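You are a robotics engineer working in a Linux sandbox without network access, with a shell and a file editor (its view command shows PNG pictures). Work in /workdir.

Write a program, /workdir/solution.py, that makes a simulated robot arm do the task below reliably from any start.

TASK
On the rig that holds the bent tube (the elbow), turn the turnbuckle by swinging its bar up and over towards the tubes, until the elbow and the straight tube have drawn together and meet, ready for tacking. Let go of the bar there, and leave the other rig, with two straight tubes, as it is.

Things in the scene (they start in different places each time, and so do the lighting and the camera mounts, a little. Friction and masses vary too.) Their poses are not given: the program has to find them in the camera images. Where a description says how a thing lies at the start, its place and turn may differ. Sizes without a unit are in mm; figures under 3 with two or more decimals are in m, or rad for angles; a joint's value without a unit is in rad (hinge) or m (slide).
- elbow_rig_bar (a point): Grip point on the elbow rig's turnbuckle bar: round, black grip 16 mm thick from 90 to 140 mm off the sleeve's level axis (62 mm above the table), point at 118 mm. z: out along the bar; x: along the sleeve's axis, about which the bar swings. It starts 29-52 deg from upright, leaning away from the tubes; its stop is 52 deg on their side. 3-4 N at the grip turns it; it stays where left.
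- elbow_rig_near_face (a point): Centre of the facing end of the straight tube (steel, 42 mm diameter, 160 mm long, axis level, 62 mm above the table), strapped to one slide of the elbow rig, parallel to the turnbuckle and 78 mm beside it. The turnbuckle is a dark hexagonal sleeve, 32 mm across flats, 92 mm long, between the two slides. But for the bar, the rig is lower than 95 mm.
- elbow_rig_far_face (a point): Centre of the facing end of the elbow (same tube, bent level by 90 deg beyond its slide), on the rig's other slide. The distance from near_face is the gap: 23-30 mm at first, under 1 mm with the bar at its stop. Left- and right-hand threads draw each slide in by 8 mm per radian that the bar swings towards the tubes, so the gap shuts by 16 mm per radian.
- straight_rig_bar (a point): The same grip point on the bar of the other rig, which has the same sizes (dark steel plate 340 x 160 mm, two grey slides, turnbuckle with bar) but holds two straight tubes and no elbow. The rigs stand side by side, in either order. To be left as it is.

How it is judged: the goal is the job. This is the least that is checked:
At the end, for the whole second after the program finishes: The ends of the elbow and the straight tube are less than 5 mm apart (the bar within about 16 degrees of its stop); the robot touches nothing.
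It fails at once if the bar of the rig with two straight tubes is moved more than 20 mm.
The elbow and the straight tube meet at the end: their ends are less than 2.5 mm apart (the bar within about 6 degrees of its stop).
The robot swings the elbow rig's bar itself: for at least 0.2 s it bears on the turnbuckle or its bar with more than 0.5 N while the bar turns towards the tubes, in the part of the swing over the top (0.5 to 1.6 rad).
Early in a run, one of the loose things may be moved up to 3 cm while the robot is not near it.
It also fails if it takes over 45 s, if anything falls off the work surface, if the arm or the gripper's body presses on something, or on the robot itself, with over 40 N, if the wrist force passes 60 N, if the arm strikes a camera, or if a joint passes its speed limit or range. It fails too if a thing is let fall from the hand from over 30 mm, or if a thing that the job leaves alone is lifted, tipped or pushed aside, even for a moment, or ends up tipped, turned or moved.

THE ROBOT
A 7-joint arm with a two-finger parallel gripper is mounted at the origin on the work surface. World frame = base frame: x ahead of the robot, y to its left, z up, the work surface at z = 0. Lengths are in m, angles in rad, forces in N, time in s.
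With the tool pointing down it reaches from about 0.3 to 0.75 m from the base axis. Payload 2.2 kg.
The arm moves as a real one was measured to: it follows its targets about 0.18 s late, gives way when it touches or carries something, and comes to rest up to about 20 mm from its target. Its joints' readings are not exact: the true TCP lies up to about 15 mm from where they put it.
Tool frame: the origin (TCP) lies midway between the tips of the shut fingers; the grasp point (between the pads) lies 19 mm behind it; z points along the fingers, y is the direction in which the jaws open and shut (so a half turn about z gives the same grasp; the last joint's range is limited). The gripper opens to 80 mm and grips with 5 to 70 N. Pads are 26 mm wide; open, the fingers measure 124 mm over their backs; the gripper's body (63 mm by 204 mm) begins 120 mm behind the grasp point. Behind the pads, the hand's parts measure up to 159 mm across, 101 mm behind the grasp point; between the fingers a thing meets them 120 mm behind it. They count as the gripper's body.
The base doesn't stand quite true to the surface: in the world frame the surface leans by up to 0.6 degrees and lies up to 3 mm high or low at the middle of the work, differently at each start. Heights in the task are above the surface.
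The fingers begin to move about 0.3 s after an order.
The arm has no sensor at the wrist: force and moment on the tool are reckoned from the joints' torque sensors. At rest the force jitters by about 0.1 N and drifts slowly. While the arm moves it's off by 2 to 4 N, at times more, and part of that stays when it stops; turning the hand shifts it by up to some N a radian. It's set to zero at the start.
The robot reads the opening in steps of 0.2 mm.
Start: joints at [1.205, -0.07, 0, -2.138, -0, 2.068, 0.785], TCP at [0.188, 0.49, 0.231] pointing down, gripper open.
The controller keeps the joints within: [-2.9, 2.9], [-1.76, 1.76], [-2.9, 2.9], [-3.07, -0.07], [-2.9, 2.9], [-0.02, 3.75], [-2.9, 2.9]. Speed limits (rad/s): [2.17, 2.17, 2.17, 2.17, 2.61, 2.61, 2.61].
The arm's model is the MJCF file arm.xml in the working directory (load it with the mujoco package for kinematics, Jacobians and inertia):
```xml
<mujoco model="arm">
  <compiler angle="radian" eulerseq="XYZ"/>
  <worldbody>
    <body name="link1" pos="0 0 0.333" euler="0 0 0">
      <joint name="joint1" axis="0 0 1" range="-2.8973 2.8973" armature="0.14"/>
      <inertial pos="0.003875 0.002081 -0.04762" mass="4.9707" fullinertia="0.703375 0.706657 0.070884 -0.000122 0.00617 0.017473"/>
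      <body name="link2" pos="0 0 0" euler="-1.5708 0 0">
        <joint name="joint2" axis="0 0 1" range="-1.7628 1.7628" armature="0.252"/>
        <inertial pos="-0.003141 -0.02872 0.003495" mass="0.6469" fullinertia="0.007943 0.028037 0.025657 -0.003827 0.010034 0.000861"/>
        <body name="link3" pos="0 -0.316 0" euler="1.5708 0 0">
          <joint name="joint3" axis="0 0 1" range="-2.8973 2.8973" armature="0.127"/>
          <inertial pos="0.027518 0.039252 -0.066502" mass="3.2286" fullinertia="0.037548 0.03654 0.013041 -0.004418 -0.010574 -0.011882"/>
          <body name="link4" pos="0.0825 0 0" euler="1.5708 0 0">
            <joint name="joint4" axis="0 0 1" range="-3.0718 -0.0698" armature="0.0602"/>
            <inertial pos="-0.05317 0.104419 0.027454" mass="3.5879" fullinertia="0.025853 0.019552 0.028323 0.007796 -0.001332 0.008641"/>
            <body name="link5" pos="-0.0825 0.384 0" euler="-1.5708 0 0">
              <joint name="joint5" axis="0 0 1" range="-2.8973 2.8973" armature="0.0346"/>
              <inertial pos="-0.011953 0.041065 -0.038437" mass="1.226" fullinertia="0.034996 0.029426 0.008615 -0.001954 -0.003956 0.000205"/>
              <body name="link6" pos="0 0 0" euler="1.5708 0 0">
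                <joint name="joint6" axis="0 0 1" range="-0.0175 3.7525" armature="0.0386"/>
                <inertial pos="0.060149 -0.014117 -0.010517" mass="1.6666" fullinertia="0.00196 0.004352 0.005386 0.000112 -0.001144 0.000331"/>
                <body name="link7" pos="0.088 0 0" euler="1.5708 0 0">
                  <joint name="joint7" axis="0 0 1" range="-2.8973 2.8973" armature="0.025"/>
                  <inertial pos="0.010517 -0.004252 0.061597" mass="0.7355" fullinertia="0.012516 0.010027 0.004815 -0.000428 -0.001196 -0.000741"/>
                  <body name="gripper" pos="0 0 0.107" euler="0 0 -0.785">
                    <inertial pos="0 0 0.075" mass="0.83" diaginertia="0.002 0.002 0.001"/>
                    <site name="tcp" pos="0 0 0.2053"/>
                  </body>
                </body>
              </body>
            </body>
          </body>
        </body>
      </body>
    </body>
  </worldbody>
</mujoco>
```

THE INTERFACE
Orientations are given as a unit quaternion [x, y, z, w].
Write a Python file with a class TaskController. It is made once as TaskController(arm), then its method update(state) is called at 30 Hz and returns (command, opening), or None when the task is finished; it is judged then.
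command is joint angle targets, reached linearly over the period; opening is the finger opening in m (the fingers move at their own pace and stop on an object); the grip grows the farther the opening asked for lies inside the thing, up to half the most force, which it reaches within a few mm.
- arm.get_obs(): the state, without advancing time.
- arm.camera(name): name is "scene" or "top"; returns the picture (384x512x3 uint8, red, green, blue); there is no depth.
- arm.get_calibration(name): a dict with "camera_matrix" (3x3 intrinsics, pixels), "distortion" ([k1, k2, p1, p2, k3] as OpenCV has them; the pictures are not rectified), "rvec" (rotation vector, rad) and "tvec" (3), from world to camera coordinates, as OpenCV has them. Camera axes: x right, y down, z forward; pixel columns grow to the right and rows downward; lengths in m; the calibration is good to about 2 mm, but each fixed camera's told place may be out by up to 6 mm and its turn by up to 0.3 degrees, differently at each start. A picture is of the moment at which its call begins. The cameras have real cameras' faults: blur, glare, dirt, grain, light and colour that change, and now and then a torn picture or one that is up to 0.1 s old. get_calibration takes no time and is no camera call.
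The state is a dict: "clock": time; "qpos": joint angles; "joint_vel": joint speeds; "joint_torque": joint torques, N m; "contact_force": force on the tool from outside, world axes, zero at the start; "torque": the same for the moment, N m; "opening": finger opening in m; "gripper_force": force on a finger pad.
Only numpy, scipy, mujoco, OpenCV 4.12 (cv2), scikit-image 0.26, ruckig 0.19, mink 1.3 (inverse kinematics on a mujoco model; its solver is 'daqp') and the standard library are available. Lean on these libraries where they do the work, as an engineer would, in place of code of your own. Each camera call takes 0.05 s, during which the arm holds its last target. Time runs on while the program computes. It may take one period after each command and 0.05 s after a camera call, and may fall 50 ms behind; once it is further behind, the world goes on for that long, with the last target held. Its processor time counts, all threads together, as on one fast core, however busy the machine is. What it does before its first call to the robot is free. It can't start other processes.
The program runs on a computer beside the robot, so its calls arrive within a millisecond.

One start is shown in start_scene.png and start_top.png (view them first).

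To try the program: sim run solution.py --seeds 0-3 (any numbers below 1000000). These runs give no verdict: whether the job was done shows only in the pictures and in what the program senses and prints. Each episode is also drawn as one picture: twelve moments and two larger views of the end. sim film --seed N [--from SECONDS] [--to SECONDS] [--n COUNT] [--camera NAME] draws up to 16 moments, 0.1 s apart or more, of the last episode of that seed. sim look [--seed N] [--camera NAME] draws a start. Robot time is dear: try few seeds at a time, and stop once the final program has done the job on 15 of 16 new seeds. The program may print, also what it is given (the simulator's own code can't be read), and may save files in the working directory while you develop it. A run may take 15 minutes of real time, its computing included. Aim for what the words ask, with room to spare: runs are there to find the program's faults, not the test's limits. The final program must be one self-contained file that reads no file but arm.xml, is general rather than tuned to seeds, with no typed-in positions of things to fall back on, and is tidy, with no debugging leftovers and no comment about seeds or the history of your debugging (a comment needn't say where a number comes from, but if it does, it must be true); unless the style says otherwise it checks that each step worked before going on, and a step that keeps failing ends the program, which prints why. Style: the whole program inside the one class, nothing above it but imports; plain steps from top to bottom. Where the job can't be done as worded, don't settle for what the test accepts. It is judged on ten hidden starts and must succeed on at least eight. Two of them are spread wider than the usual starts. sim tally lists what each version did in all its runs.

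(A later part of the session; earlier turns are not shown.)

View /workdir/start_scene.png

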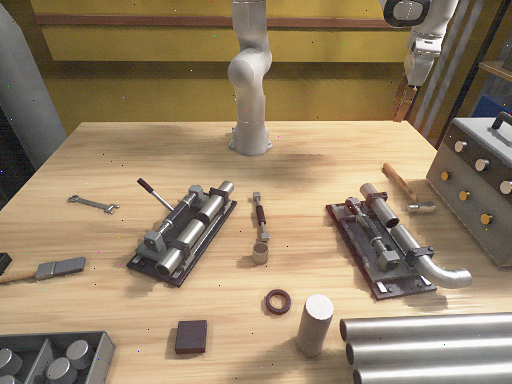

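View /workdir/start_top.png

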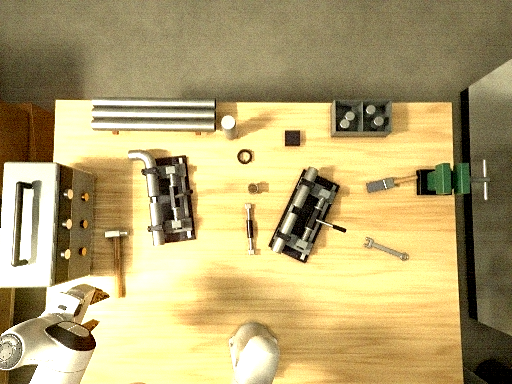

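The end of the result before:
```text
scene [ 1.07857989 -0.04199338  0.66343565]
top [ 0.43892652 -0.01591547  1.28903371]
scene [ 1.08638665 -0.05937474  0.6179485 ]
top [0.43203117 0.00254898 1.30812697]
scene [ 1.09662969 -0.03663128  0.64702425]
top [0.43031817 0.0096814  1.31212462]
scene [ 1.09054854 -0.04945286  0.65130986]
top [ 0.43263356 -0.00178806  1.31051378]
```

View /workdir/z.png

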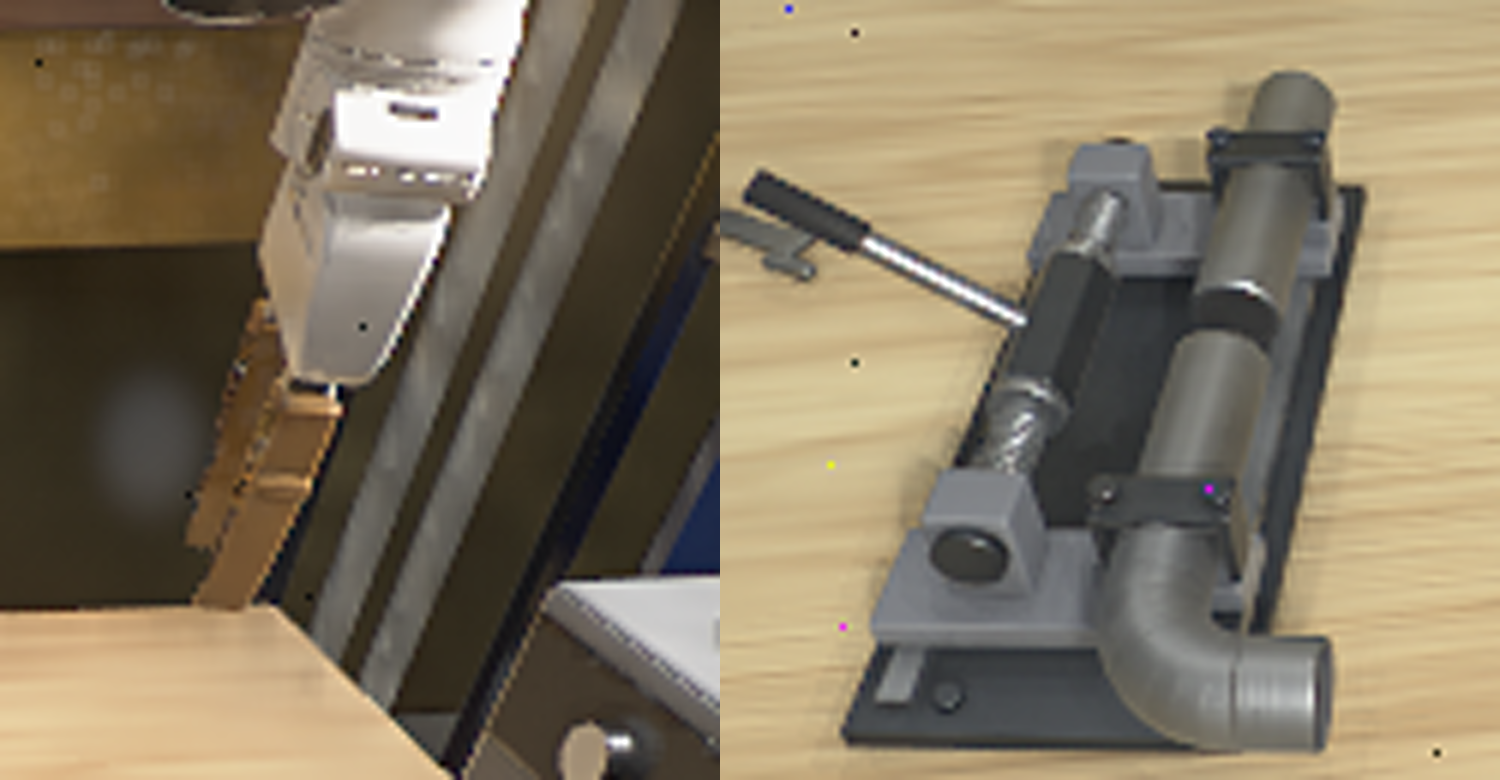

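```bash
cd /workdir; python3 -c "
import mujoco;print(mujoco.__version__);print(mujoco.mj_multiRay.__doc__)"
cat > p0.py <<'E'
import pickle,numpy as np,cv2,time
def load(s):
    d=pickle.load(open(f'data/s{s}.pkl','rb'))
    return {n:np.median(d[n]['im'][:3],0).astype(np.float32) for n in d},{n:d[n]['cal'] for n in d}
def proj(c,P):
    p=P@cv2.Rodrigues(c['rvec'])[0].T+c['tvec'];u=p[...,:2]/p[...,2:]
    u=u*(1+c['distortion'][0]*(u**2).sum(-1,keepdims=True));K=c['camera_matrix']
    return (u*K[0,0]+K[:2,2]).astype(np.float32)
def coarse(im,cal):
    st=.008;xs=np.arange(0.05,.95,st);ys=np.arange(-.75,.75,st)
    G=np.stack(np.broadcast_arrays(xs[:,None],ys[None],.03),-1)
    F=[cv2.remap(2*im[n][...,0]-im[n][...,2],proj(cal[n],G),None,cv2.INTER_LINEAR,borderMode=cv2.BORDER_REPLICATE) for n in im]
    a,b=np.mgrid[-30:31,-30:31]*st;S=[];yaws=np.radians(np.arange(-90,90,5))
    for y in yaws:
        u=abs(a*np.cos(y)+b*np.sin(y));v=abs(-a*np.sin(y)+b*np.cos(y))
        d=np.maximum(u-.17,v-.08)
        S.append(sum(np.nan_to_num(cv2.matchTemplate(f,(d>0).astype(np.float32),cv2.TM_CCOEFF_NORMED,mask=(d<.04).astype(np.float32)),posinf=0,neginf=0).clip(-1,1) for f in F))
    S=np.array(S);best=S.max(0);out=[]
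    for k in range(4):
        i,j=np.unravel_index(best.argmax(),best.shape)
        out.append((xs[i+30],ys[j+30],yaws[S[:,i,j].argmax()],best[i,j]));cv2.circle(best,(int(j),int(i)),20,-9,-1)
    return np.array(out)
if __name__=='__main__':
  np.set_printoptions(precision=2,suppress=True,linewidth=200)
  for s in range(16):
    im,cal=load(s);t=time.process_time();c=coarse(im,cal);print(s,*c,time.process_time()-t)
  rows=[]
  for s,n in((7,'top'),(1,'scene')):
    im,cal=load(s);c=coarse(im,cal)[:2];c=c[c[:,1].argmin()];r=[]
    for z in(.012,.035,.062,.085):
        a,b=np.mgrid[260:-200:-.5,160:-100:-.5]*.001;y=c[2]
        G=np.stack([c[0]+a*np.cos(y)-b*np.sin(y),c[1]+a*np.sin(y)+b*np.cos(y),a*0+z],-1)
        o=cv2.remap(im[n],proj(cal[n],G),None,cv2.INTER_CUBIC).clip(0,255);o=255*(o/255)**.7;o[::40,::4]=(255,0,0);o[::4,::40]=(255,0,0);r.append(o)
    rows.append(np.hstack(r))
  cv2.imwrite('z.png',np.vstack(rows)[...,::-1].astype(np.uint8))
E
python3 p0.py
```

View /workdir/z.png

```text
3.10.0
mj_multiRay(m: mujoco._structs.MjModel, d: mujoco._structs.MjData, pnt: typing.Annotated[numpy.typing.NDArray[numpy.float64], "[3, 1]"], vec: typing.Annotated[numpy.typing.NDArray[numpy.float64], "[m, 1]"], geomgroup: typing.Annotated[numpy.typing.NDArray[numpy.uint8], "[6, 1]"] | None, flg_static: bool, bodyexclude: typing.SupportsInt | typing.SupportsIndex, geomid: typing.Annotated[numpy.typing.NDArray[numpy.int32], "[m, 1]", "flags.writeable"], dist: typing.Annotated[numpy.typing.NDArray[numpy.float64], "[m, 1]", "flags.writeable"], normal: typing.Annotated[numpy.typing.NDArray[numpy.float64], "[m, 1]", "flags.writeable"] | None, nray: typing.SupportsInt | typing.SupportsIndex, cutoff: typing.SupportsFloat | typing.SupportsIndex) -> None

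Intersect multiple rays emanating from a single point, compute normals if given. Similar semantics to mj_ray, but vec, normal and dist are arrays. Geoms further than cutoff are ignored.

0 [ 0.52 -0.15  0.35  1.55] [0.55 0.33 0.17 1.48] [ 0.36 -0.19  0.26  0.65] [ 0.68 -0.11  0.17  0.63] 0.26791467999999996
1 [ 0.49 -0.21 -0.09  1.6 ] [ 0.55  0.31 -0.26  1.48] [ 0.71  0.27 -0.26  0.78] [ 0.33 -0.19 -0.17  0.72] 0.20091992000000003
2 [ 0.59 -0.18  0.    1.65] [ 0.54  0.33 -0.17  1.47] [ 0.43 -0.17  0.    0.65] [ 0.39  0.4  -0.79  0.58] 0.20619653999999987
3 [ 0.47  0.24 -0.17  1.51] [ 0.55 -0.17  0.    1.49] [ 0.39 -0.16  0.    0.68] [ 0.39  0.5  -0.09  0.64] 0.20186141999999996
4 [ 0.53 -0.2  -0.35  1.56] [0.51 0.36 0.26 1.41] [ 0.38 -0.14 -0.35  0.69] [ 0.35  0.42 -0.96  0.66] 0.19841401000000003
5 [0.57 0.28 0.   1.47] [ 0.55 -0.25 -0.44  1.45] [ 0.67 -0.37  1.4   0.66] [ 0.4  -0.2  -0.35  0.62] 0.19681853000000005
6 [ 0.59 -0.17  0.17  1.5 ] [0.47 0.34 0.   1.41] [ 0.29 -0.51 -0.09  0.67] [0.31 0.35 0.   0.62] 0.19801151999999989
7 [ 0.43 -0.24  0.    1.56] [0.54 0.3  0.26 1.45] [ 0.59 -0.22  0.09  0.64] [ 0.51 -0.51  0.26  0.6 ] 0.20136681999999984
8 [ 0.56 -0.21  0.09  1.5 ] [0.51 0.34 0.52 1.3 ] [ 0.4  -0.22  0.09  0.64] [ 0.6   0.47 -1.48  0.59] 0.2027722700000001
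9 [ 0.47 -0.06  0.    1.4 ] [0.54 0.24 0.26 1.35] [ 0.31 -0.05 -0.09  0.74] [0.38 0.23 0.   0.5 ] 0.20140138000000007
10 [ 0.51 -0.22  0.26  1.59] [ 0.5   0.23 -0.26  1.52] [ 0.67 -0.17  0.26  0.82] [ 0.34  0.27 -0.26  0.67] 0.19602993999999985
11 [ 0.52 -0.18 -0.17  1.25] [ 0.42  0.35 -0.26  1.14] [ 0.36 -0.15 -0.26  0.65] [ 0.66 -0.28 -1.48  0.61] 0.19605841999999996
12 [ 0.54 -0.24 -0.35  1.51] [0.51 0.31 0.   1.46] [0.35 0.3  0.   0.63] [ 0.7  -0.23  0.87  0.62] 0.19542220900000018
13 [ 0.45 -0.28  0.    1.57] [ 0.58  0.28 -0.09  1.57] [ 0.29 -0.29  0.09  0.78] [ 0.55  0.02 -0.17  0.62] 0.20269563000000002
14 [ 0.59 -0.27 -0.17  1.5 ] [0.55 0.26 0.35 1.4 ] [ 0.44 -0.01  0.17  0.64] [ 0.43 -0.25 -0.17  0.62] 0.19394563999999992
15 [ 0.54 -0.27  0.    1.63] [ 0.47  0.19 -0.44  1.46] [ 0.62  0.1  -0.61  0.74] [ 0.38 -0.26  0.    0.71] 0.19517746000000002
```

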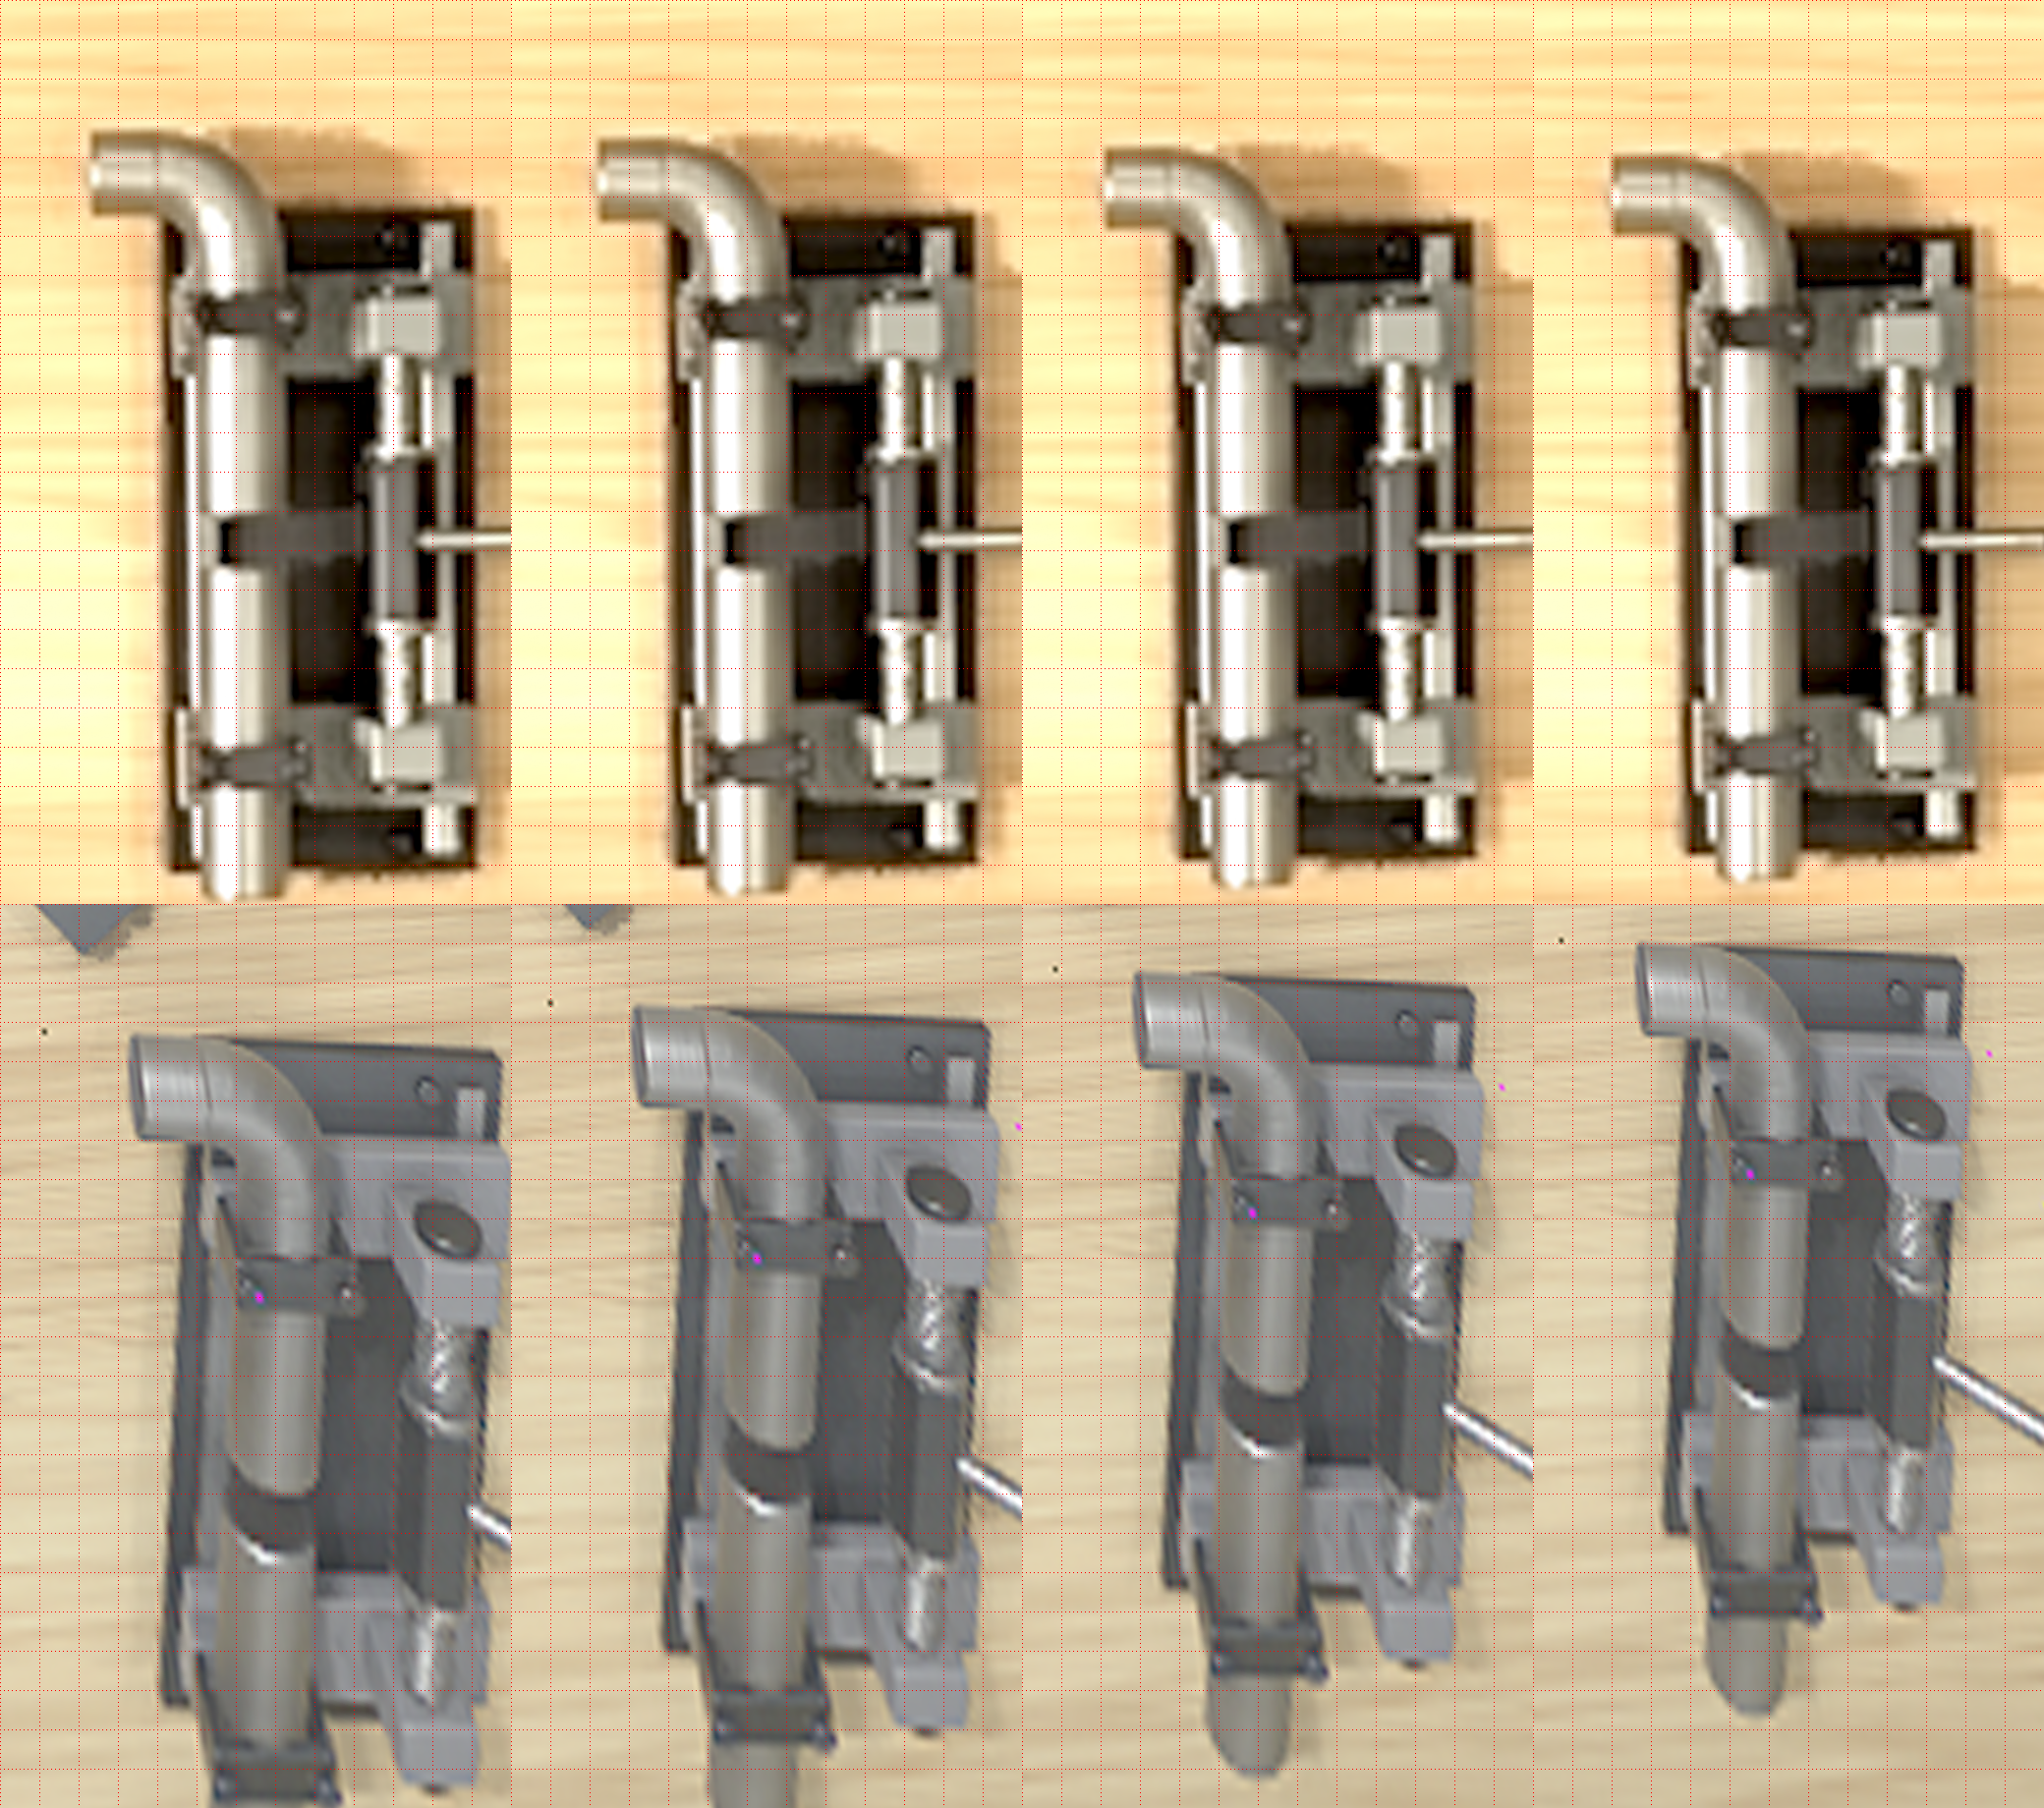

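```bash
cd /workdir; cat > vis.py <<'E'
import cv2
import mujoco
import numpy as np
from scipy.optimize import least_squares
from scipy.spatial.transform import Rotation


class Vision:
    AXIS_HEIGHT = 0.062
    PLATE_OFFSET = 0.031
    STOP = np.radians(52)
    COMMON, BAR, ELBOW, STRAIGHT = range(4)

    def build_rig(self):
        """A model of a rig's looks, in boxes and cylinders; user data numbers the finishes."""
        plate, rail, slide, strap, screw, sleeve, tube, shaft, grip = range(1, 10)
        geoms = ['<geom type="plane" size="0 0 1" user="0"/>']

        def add(kind, finish, group=self.COMMON, **mm):
            sizes = " ".join('%s="%s"' % (key, " ".join(str(v / 1000) for v in values))
                             for key, values in mm.items())
            geoms.append(f'<geom type="{kind}" user="{finish}" group="{group}" {sizes}/>')

        add("box", plate, pos=(0, 31, 6), size=(170, 80, 6))
        add("cylinder", sleeve, fromto=(-42, 0, 62, 42, 0, 62), size=(17,))
        add("cylinder", screw, fromto=(-100, 0, 62, 100, 0, 62), size=(10,))
        for side in (-1, 1):
            add("box", rail, pos=(0, 31 + 60 * side, 15), size=(160, 7, 3))
            add("box", slide, pos=(106 * side, 31, 25), size=(26, 75, 7))
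            add("box", slide, pos=(106 * side, 0, 56), size=(14, 18, 24))
            add("box", strap, pos=(108 * side, 78, 60), size=(10, 26, 28))
        add("cylinder", tube, fromto=(-13, 78, 62, -173, 78, 62), size=(21,))
        add("cylinder", tube, fromto=(13, 78, 62, 130, 78, 62), size=(21,))
        add("cylinder", tube, self.STRAIGHT, fromto=(130, 78, 62, 173, 78, 62), size=(21,))
        bend = [(130 + 48 * np.sin(a), 126 - 48 * np.cos(a), 62) for a in np.linspace(0, np.pi / 2, 5)]
        for a, b in zip(bend, bend[1:]):
            add("capsule", tube, self.ELBOW, fromto=a + b, size=(21,))
        add("cylinder", tube, self.ELBOW, fromto=bend[-1] + (178, 151, 62), size=(21,))
        geoms.append(f'<body pos="0 0 {self.AXIS_HEIGHT}"><joint axis="-1 0 0"/>')
        add("cylinder", shaft, self.BAR, fromto=(0, 0, 16, 0, 0, 90), size=(5,))
        add("cylinder", grip, self.BAR, fromto=(0, 0, 90, 0, 0, 140), size=(8,))
        self.rig = mujoco.MjModel.from_xml_string(
            f'<mujoco><size nuser_geom="1"/><worldbody>{"".join(geoms)}</body></worldbody></mujoco>')
        self.rig_data = mujoco.MjData(self.rig)

    def project(self, camera, points):
        c = self.calibration[camera]
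        p = points @ cv2.Rodrigues(c["rvec"])[0].T + c["tvec"]
        u = p[..., :2] / p[..., 2:]
        u *= 1 + c["distortion"][0] * (u ** 2).sum(-1, keepdims=True)
        return (u * np.diag(c["camera_matrix"])[:2] + c["camera_matrix"][:2, 2]).astype(np.float32)

    def rays(self, camera, pixels):
        c = self.calibration[camera]
        turn = cv2.Rodrigues(c["rvec"])[0]
        u = cv2.undistortPoints(pixels[:, None], c["camera_matrix"], c["distortion"])[:, 0]
        rays = np.c_[u, np.ones(len(u))] @ turn
        return -turn.T @ c["tvec"], rays / np.linalg.norm(rays, axis=1, keepdims=True)

    @staticmethod
    def to_world(pose, points):
        c, s = np.cos(pose[2]), np.sin(pose[2])
        return np.asarray(points) @ np.array([[c, s, 0], [-s, c, 0], [0, 0, 1]]) + (pose[0], pose[1], 0)

    def pixels_within(self, camera, points, step=1.0):
        hull = np.round(cv2.convexHull(self.project(camera, points))[:, 0] / step).astype(np.int32)
        corner = hull.min(0)
        mask = cv2.fillConvexPoly(np.zeros((hull.max(0) - corner + 1)[::-1], np.uint8), hull - corner, 1)
        return ((np.argwhere(mask)[:, ::-1] + corner) * step).astype(np.float32)

    @staticmethod
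    def sample(image, pixels):
        return cv2.remap(image, pixels[None], None, cv2.INTER_LINEAR, borderMode=cv2.BORDER_REPLICATE)[0]

    def cast(self, pose, eye, rays, groups, angle=0.0):
        turn = Rotation.from_euler("z", pose[2]).as_matrix()
        eye, rays = (eye - (pose[0], pose[1], 0)) @ turn, rays @ turn
        self.rig_data.qpos[0] = angle
        mujoco.mj_kinematics(self.rig, self.rig_data)
        n = len(rays)
        geom, depth, normal = np.zeros(n, np.int32), np.zeros(n), np.zeros(3 * n)
        mujoco.mj_multiRay(self.rig, self.rig_data, eye, rays.ravel(), np.isin(range(6), groups).astype(np.uint8),
                           True, -1, geom, depth, normal, n, 10.0)
        finish = np.where(geom < 0, 0, self.rig.geom_user[geom, 0]).astype(int)
        facing = (np.round(normal.reshape(n, 3)).astype(int) + 1) @ (9, 3, 1)
        return finish, 27 * finish + facing, eye + depth[:, None] * rays

    @staticmethod
    def paint(colours, faces):
        count = np.maximum(np.bincount(faces), 1)
        return np.stack([(np.bincount(faces, c) / count)[faces] for c in colours.T], 1)

    @staticmethod
    def corners(x, y, z):
        return np.stack(np.meshgrid(x, y, z), -1).reshape(-1, 3)

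    def fit_rig(self, camera, image, pose, groups, blurs):
        for blur in blurs:
            soft = cv2.GaussianBlur(image, None, blur)
            box = self.to_world(pose, self.corners((-0.19, 0.19), (-0.07, 0.13), (0, 0.06)))
            _, faces, points = self.cast(pose, *self.rays(camera, self.pixels_within(camera, box, max(blur,1.0))), groups)

            def misfit(shift):
                colours = self.sample(soft, self.project(camera, self.to_world(pose + shift, points)))
                return (colours - self.paint(colours, faces)).ravel()

            steps = np.diag([0.001, 0.001, 0.008])
            fit = least_squares(misfit, np.zeros(3), lambda p: np.stack([(misfit(p + d) - misfit(p - d)) / (2 * d.sum()) for d in steps], 1),
                                x_scale=np.diag(steps)*10, max_nfev=6, ftol=1e-3)
            pose = pose + fit.x
        colours = self.sample(soft, self.project(camera, self.to_world(pose, points)))
        return pose, 1 - 2 * fit.cost / (len(colours) * colours.var(0).sum() + 1e-6)

    def elbow_evidence(self, camera, image, pose):
        box = self.to_world(pose, self.corners((0.13, 0.215), (0.045, 0.165), (0.04, 0.085)))
        pixels = self.pixels_within(camera, box)
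        colours, rays = self.sample(image, pixels), self.rays(camera, pixels)
        elbow, straight = (((colours - self.paint(colours, self.cast(pose, *rays, (self.COMMON, end))[1])) ** 2).mean() + 10
                           for end in (self.ELBOW, self.STRAIGHT))
        return np.log(straight / elbow)

    def bar_evidence(self, camera, image, pose, angles, end):
        fan = [(x, 0.155 * np.sin(a), self.AXIS_HEIGHT + 0.155 * np.cos(a)) for x in (-0.03, 0.03) for a in np.linspace(angles[0]-.1,angles[-1]+.1,9)]
        pixels = self.pixels_within(camera, self.to_world(pose, fan + [(x, 0, 0.05) for x in (-0.03, 0.03)]), 0.7)
        colours, rays = self.sample(image, pixels), self.rays(camera, pixels)
        behind = self.cast(pose, *rays, (self.COMMON, end))[1]
        black = np.median(colours[colours[:, 0] <= np.percentile(colours[:, 0], 15)], 0)
        misfits = []
        for angle in angles:
            finish, faces, _ = self.cast(pose, *rays, (self.BAR,), angle)
            painted = self.paint(colours, np.where(finish > 0, faces, behind))
            painted[finish == 9] = (painted[finish == 9]+black)/2
            misfits.append(np.linalg.norm(colours - painted, axis=1).sum()+len(pixels))
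        return len(pixels) * np.log(np.median(misfits) / misfits)

    @staticmethod
    def feat(im):
        return cv2.cvtColor(im / 255, cv2.COLOR_RGB2Lab) * np.float32([1, 1.5, 1.5])
E
cat > p1.py <<'E'
from p0 import *
from vis import *
import sys
cv2.setNumThreads(1)
V=Vision();V.build_rig();np.set_printoptions(precision=3,suppress=True,linewidth=220)
tiles=[];res=[]
for s in range(16):
    im,V.calibration=load(s);C=coarse(im,V.calibration)[:2];F={n:V.feat(im[n]) for n in im}
    for c in C[np.argsort(-C[:,1])]:
        t=time.process_time()
        fl=[]
        for yaw in(c[2],c[2]+np.pi):
            p=np.r_[V.to_world((c[0],c[1],yaw),(0,-.031,0))[:2],yaw]
            fl.append({n:V.fit_rig(n,F[n],p,(0,),(2,)) for n in F})
        fq=[sum(f[n][1] for n in F) for f in fl]
        f={n:V.fit_rig(n,F[n],fl[0][n][0],(0,),(1.5,1.0)) for n in F}
        t1=time.process_time()
        e=np.array([V.elbow_evidence(n,F[n],f[n][0]) for n in F]);end=2 if e.sum()>0 else 3
        A=np.radians(np.arange(-60,-15,1.));B=np.array([V.bar_evidence(n,F[n],f[n][0],A,end) for n in F]);a=A[B.sum(0).argmax()]
        print(s,f['scene'][0],'d',(1000*(f['top'][0]-f['scene'][0])).round(),'q',np.array([f[n][1] for n in F]),'flip %.2f'%(fq[0]-fq[1]),'elb',e.round(2),'ang',np.degrees(A[B.argmax(1)]),B.max(1).round(),'t %.2f %.2f'%(t1-t,time.process_time()-t1))
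        for n in F:
            p=f[n][0];res.append((s,n,p,end,a));u=V.project(n,V.to_world(p,(0,.02,.06)));h=75 if n=='scene' else 58
            px=(np.stack(np.meshgrid(*[np.linspace(-h,h,450)]*2),-1)+u).astype(np.float32)
            o=cv2.remap(im[n],px,None,cv2.INTER_CUBIC).clip(0,255);o=255*(o/255)**.8
            L=V.cast(p,*V.rays(n,px.reshape(-1,2)),(0,1,end),a)[0].reshape(450,450)
            o[(L!=np.roll(L,1,0))|(L!=np.roll(L,1,1))]=(0,255,0);tiles.append(o)
pickle.dump(res,open('res.pkl','wb'))
for k in range(4): cv2.imwrite(f'o{k}.png',np.vstack([np.hstack(tiles[i:i+4]) for i in range(16*k,16*k+16,4)])[...,::-1].astype(np.uint8))
E
OMP_NUM_THREADS=1 OPENBLAS_NUM_THREADS=1 python3 p1.py
```

View /workdir/o0.png

```text
0 [0.539 0.306 0.19 ] d [15.  2. 41.] q [0.546 0.61 ] flip 0.19 elb [0.2  0.43] ang [-28. -39.] [174.  48.] t 0.13 0.04
0 [ 0.514 -0.182  0.306] d [12.  3.  3.] q [0.754 0.727] flip 0.19 elb [-0.07 -0.3 ] ang [-33. -32.] [1677.  205.] t 0.11 0.05
1 [ 0.554  0.272 -0.213] d [-10.  11.   7.] q [0.779 0.723] flip 0.22 elb [-0.31 -0.49] ang [-34. -34.] [1750.   80.] t 0.12 0.05
1 [ 0.503 -0.256 -0.132] d [-15.   9.  -1.] q [0.853 0.751] flip 0.15 elb [0.68 0.4 ] ang [-49. -48.] [2832.  195.] t 0.12 0.05
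2 [ 0.519  0.313 -0.164] d [ 9. -2. 10.] q [0.611 0.653] flip 0.22 elb [0.35 0.52] ang [-38. -38.] [759.  70.] t 0.12 0.04
2 [ 0.578 -0.212 -0.031] d [ 2. -5. -0.] q [0.771 0.773] flip 0.13 elb [-0.91 -0.47] ang [-38. -38.] [2324.  183.] t 0.10 0.04
3 [ 0.468  0.22  -0.209] d [-7. -1. -4.] q [0.752 0.675] flip 0.18 elb [-0.58 -0.58] ang [-41. -42.] [1498.  157.] t 0.11 0.04
3 [ 0.543 -0.191 -0.06 ] d [-6. -6.  1.] q [0.707 0.674] flip 0.18 elb [0.55 0.66] ang [-46. -52.] [2288.  139.] t 0.12 0.05
4 [0.504 0.346 0.282] d [ 6. -2. 10.] q [0.638 0.566] flip 0.24 elb [0.53 0.23] ang [-25. -40.] [ 93. 123.] t 0.11 0.04
4 [ 0.505 -0.227 -0.363] d [  2.  -0. -10.] q [0.764 0.7  ] flip 0.14 elb [-0.49 -0.6 ] ang [-29. -28.] [2513.  192.] t 0.11 0.04
5 [ 0.57   0.258 -0.068] d [-1. -3. -4.] q [0.78 0.6 ] flip 0.21 elb [-0.34  0.05] ang [-37. -34.] [427. 114.] t 0.11 0.04
5 [ 0.547 -0.288 -0.396] d [ -9.   3. -17.] q [0.729 0.687] flip 0.18 elb [0.34 0.57] ang [-27. -27.] [1744.  249.] t 0.11 0.04
6 [ 0.473  0.318 -0.029] d [-4. -2. 32.] q [0.447 0.704] flip 0.13 elb [0.21 0.83] ang [-47. -47.] [457. 339.] t 0.11 0.04
6 [ 0.604 -0.204  0.207] d [-5. -4.  2.] q [0.725 0.791] flip 0.21 elb [-0.53 -0.49] ang [-49. -47.] [2314.  175.] t 0.11 0.05
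7 [0.539 0.286 0.261] d [ 3. -6. 15.] q [0.647 0.668] flip 0.18 elb [-0.19 -0.06] ang [-22. -43.] [107. 202.] t 0.12 0.04
7 [ 0.42  -0.268 -0.   ] d [-1. -4.  4.] q [0.777 0.735] flip 0.15 elb [0.48 0.52] ang [-39. -39.] [2513.  152.] t 0.09 0.04
8 [0.518 0.331 0.511] d [-8.  2.  4.] q [0.656 0.657] flip 0.18 elb [0.39 0.32] ang [-41. -40.] [309. 258.] t 0.11 0.04
8 [ 0.569 -0.244  0.066] d [-10.  -4.  -3.] q [0.794 0.761] flip 0.22 elb [-0.86 -0.78] ang [-44. -44.] [2319.  195.] t 0.12 0.05
9 [0.537 0.215 0.281] d [ 7.  0. -2.] q [0.763 0.58 ] flip 0.21 elb [-0.85 -0.16] ang [-40. -38.] [224. 112.] t 0.11 0.05
9 [ 0.447 -0.094  0.015] d [7. 1. 1.] q [0.774 0.585] flip 0.16 elb [0.65 0.32] ang [-41. -40.] [2603.   91.] t 0.10 0.04
10 [ 0.484  0.21  -0.196] d [-2. -4.  2.] q [0.686 0.677] flip 0.16 elb [0.71 0.46] ang [-29. -35.] [1725.   47.] t 0.10 0.04
10 [ 0.525 -0.251  0.296] d [-4. -5. -1.] q [0.804 0.727] flip 0.13 elb [-0.85 -0.63] ang [-32. -31.] [2586.  143.] t 0.09 0.04
11 [ 0.412  0.331 -0.266] d [-4.  5. 22.] q [0.633 0.233] flip 0.15 elb [ 0.48 -0.01] ang [-37. -37.] [1452.   24.] t 0.10 0.04
11 [ 0.521 -0.222 -0.221] d [-9.  3. -1.] q [0.774 0.389] flip 0.20 elb [-0.69  0.02] ang [-41. -42.] [2525.  150.] t 0.12 0.05
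12 [0.511 0.275 0.055] d [-10.   6.   3.] q [0.815 0.732] flip 0.21 elb [-0.82 -0.62] ang [-48. -49.] [337. 388.] t 0.11 0.04
12 [ 0.529 -0.277 -0.32 ] d [-5.  2.  2.] q [0.757 0.731] flip 0.18 elb [0.88 0.59] ang [-29. -31.] [1771.  215.] t 0.12 0.05
13 [ 0.571  0.263 -0.13 ] d [5. 0. 1.] q [0.767 0.694] flip 0.23 elb [-0.3   0.02] ang [-45. -42.] [1129.  245.] t 0.11 0.04
13 [ 0.439 -0.309  0.038] d [ 4. -0. -1.] q [0.794 0.735] flip 0.20 elb [0.72 0.8 ] ang [-28. -27.] [3350.  207.] t 0.09 0.04
14 [0.556 0.24  0.423] d [-3.  1. -1.] q [0.777 0.67 ] flip 0.21 elb [-0.29 -0.13] ang [-34. -32.] [188. 317.] t 0.12 0.05
14 [ 0.577 -0.306 -0.156] d [-3.  1.  4.] q [0.701 0.697] flip 0.18 elb [0.31 0.61] ang [-36. -39.] [1543.  147.] t 0.13 0.06
15 [ 0.465  0.16  -0.479] d [-6.  3.  1.] q [0.72  0.721] flip 0.17 elb [0.54 0.58] ang [-29. -28.] [2992.  155.] t 0.11 0.04
15 [ 0.541 -0.305 -0.035] d [-9.  1. -1.] q [0.868 0.773] flip 0.18 elb [-0.87 -0.65] ang [-33. -33.] [2202.  323.] t 0.11 0.05
```

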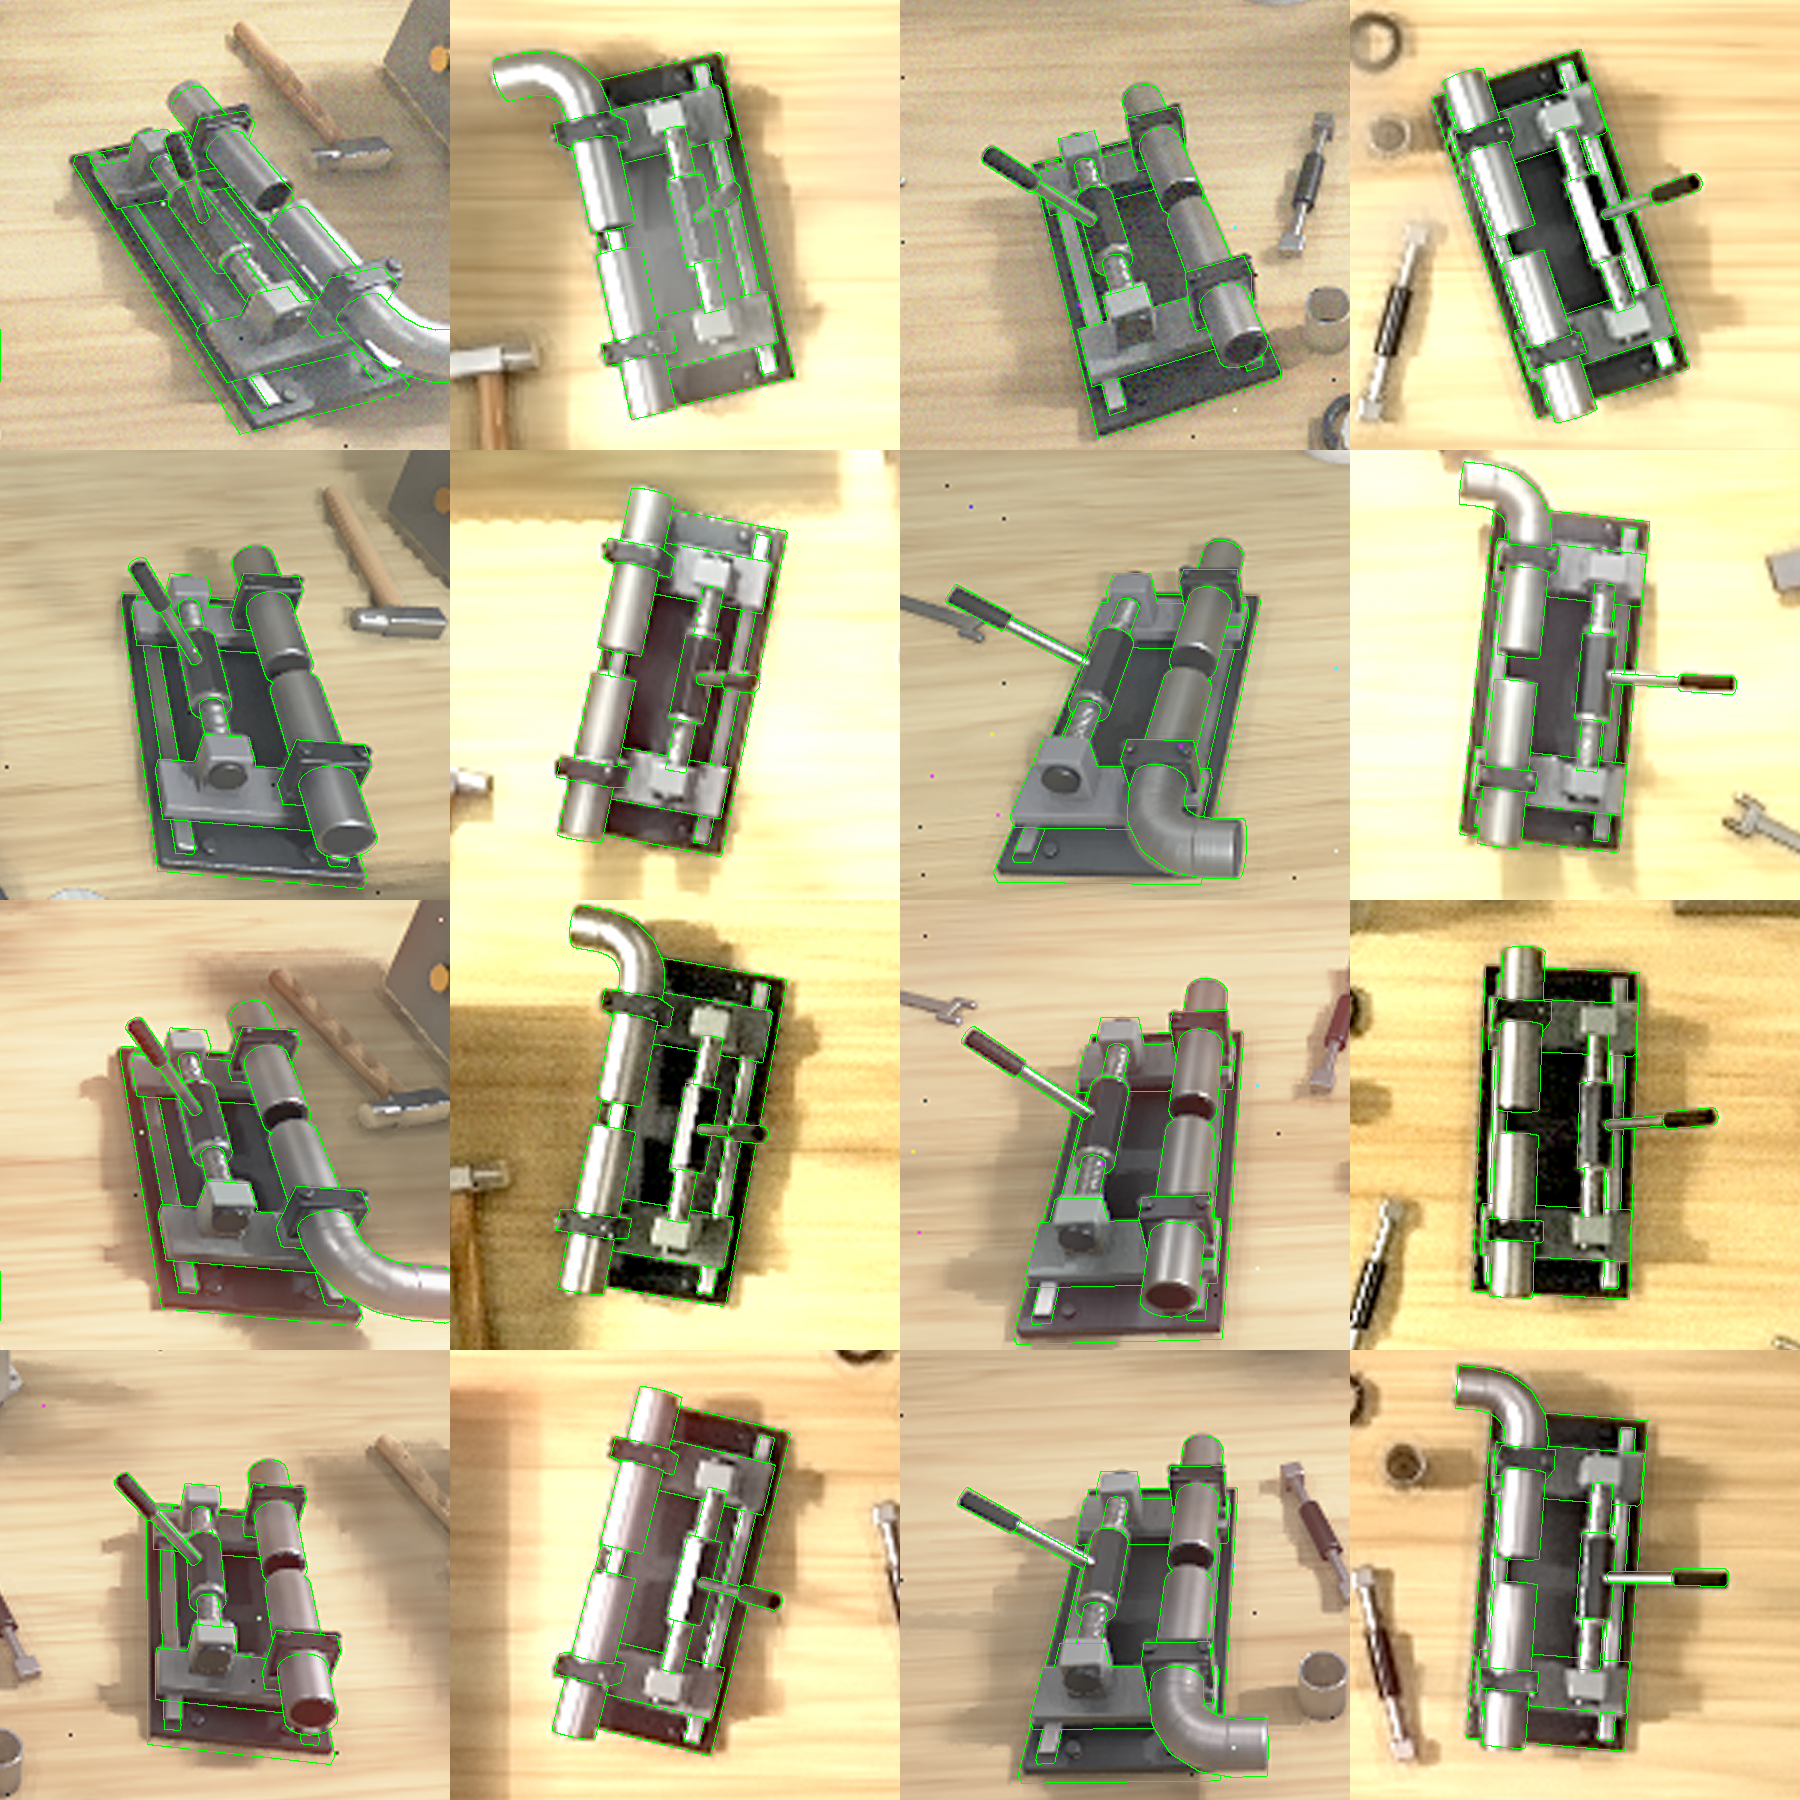

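```bash
cd /workdir; python3 - <<'E'
s=open('vis.py').read()
a=s.index('        add("box", plate');b=s.index('        add("cylinder", tube, fromto=(-13')
s=s[:a]+'''        P=self.P
        add("box", plate, pos=(0, P['py'], P['pz']/2), size=(170, 80, P['pz']/2))
        add("cylinder", sleeve, fromto=(-P['sl'], 0, 62, P['sl'], 0, 62), size=(17,))
        add("cylinder", screw, fromto=(-P['cl'], 0, 62, P['cl'], 0, 62), size=(15,))
        add("cylinder", screw, fromto=(-P['sx'], 0, 62, P['sx'], 0, 62), size=(P['sr'],))
        for side in (-1, 1):
            add("box", rail, pos=(0, P['py'] + P['ry'] * side, P['rz']-3), size=(P['rl'], P['rw'], 3))
            add("box", slide, pos=(P['dx'] * side, P['py'], P['dz']), size=(P['dl'], P['dw'], P['dh']))
            add("box", slide, pos=(P['nx'] * side, 0, P['nz']-26), size=(P['nl'], P['nw'], 26))
            add("box", strap, pos=(P['tx'] * side, 78, P['tz']-30), size=(P['tl'], P['tw'], 30))
'''+s[b:]
s=s.replace("    AXIS_HEIGHT","    P=dict(py=31,pz=12,sl=42,cl=47,sx=124,sr=10,ry=60,rz=18,rl=160,rw=7,dx=106,dz=25,dl=26,dw=75,dh=7,nx=106,nz=80,nl=14,nw=18,tx=108,tz=88,tl=10,tw=26)\n    AXIS_HEIGHT",1)
s=s.replace("(np.round(normal.reshape(n, 3)).astype(int) + 1) @ (9, 3, 1)","(np.round(2 * normal.reshape(n, 3)).astype(int) + 2) @ (25, 5, 1)").replace("27 * finish","125 * finish")
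open('vis.py','w').write(s)
E
cat > p2.py <<'E'
from p0 import *
from vis import *
cv2.setNumThreads(1)
V=Vision();V.build_rig();res=[list(r) for r in pickle.load(open('res.pkl','rb'))]
D={s:load(s) for s in range(16)};F={(s,n):V.feat(D[s][0][n]) for s in D for n in D[s][0]}
for it in range(4):
    W=[]
    for r in res:
        s,n,p,end,a=r;V.calibration=D[s][1]
        r[2]=p=V.fit_rig(n,F[s,n],p,(0,end),(1.,.7))[0]
        px=V.pixels_within(n,V.to_world(p,V.corners((-0.19, 0.19), (-0.07, 0.13), (0, 0.08))))
        W.append((p,V.rays(n,px),V.sample(F[s,n],px),end,a))
    def cost():
        V.build_rig()
        return sum(np.log(((c-V.paint(c,V.cast(p,*ry,(0,1,end),a)[1]))**2).sum()) for p,ry,c,end,a in W)
    c0=cost()
    for k in V.P:
        for d in(1,-1):
            V.P[k]+=d;c=cost()
            if c<c0:c0=c;break
            V.P[k]-=d
    V.build_rig();print(c0,V.P,flush=True)
E
OMP_NUM_THREADS=1 OPENBLAS_NUM_THREADS=1 python3 p2.py
```

```text
924.9116540616611 {'py': 31, 'pz': 11, 'sl': 41, 'cl': 46, 'sx': 123, 'sr': 11, 'ry': 60, 'rz': 19, 'rl': 160, 'rw': 7, 'dx': 107, 'dz': 26, 'dl': 25, 'dw': 75, 'dh': 6, 'nx': 105, 'nz': 79, 'nl': 15, 'nw': 17, 'tx': 108, 'tz': 89, 'tl': 11, 'tw': 27}
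924.2138004541945 {'py': 31, 'pz': 10, 'sl': 40, 'cl': 46, 'sx': 122, 'sr': 12, 'ry': 60, 'rz': 19, 'rl': 160, 'rw': 7, 'dx': 108, 'dz': 27, 'dl': 24, 'dw': 75, 'dh': 6, 'nx': 104, 'nz': 79, 'nl': 15, 'nw': 17, 'tx': 108, 'tz': 88, 'tl': 11, 'tw': 27}
924.0226488126798 {'py': 31, 'pz': 10, 'sl': 39, 'cl': 46, 'sx': 121, 'sr': 12, 'ry': 60, 'rz': 19, 'rl': 160, 'rw': 7, 'dx': 108, 'dz': 27, 'dl': 24, 'dw': 75, 'dh': 6, 'nx': 103, 'nz': 79, 'nl': 15, 'nw': 17, 'tx': 108, 'tz': 88, 'tl': 11, 'tw': 27}
924.0030786335415 {'py': 31, 'pz': 10, 'sl': 39, 'cl': 46, 'sx': 120, 'sr': 12, 'ry': 60, 'rz': 19, 'rl': 160, 'rw': 7, 'dx': 108, 'dz': 27, 'dl': 24, 'dw': 75, 'dh': 6, 'nx': 103, 'nz': 79, 'nl': 15, 'nw': 17, 'tx': 108, 'tz': 87, 'tl': 11, 'tw': 27}
```

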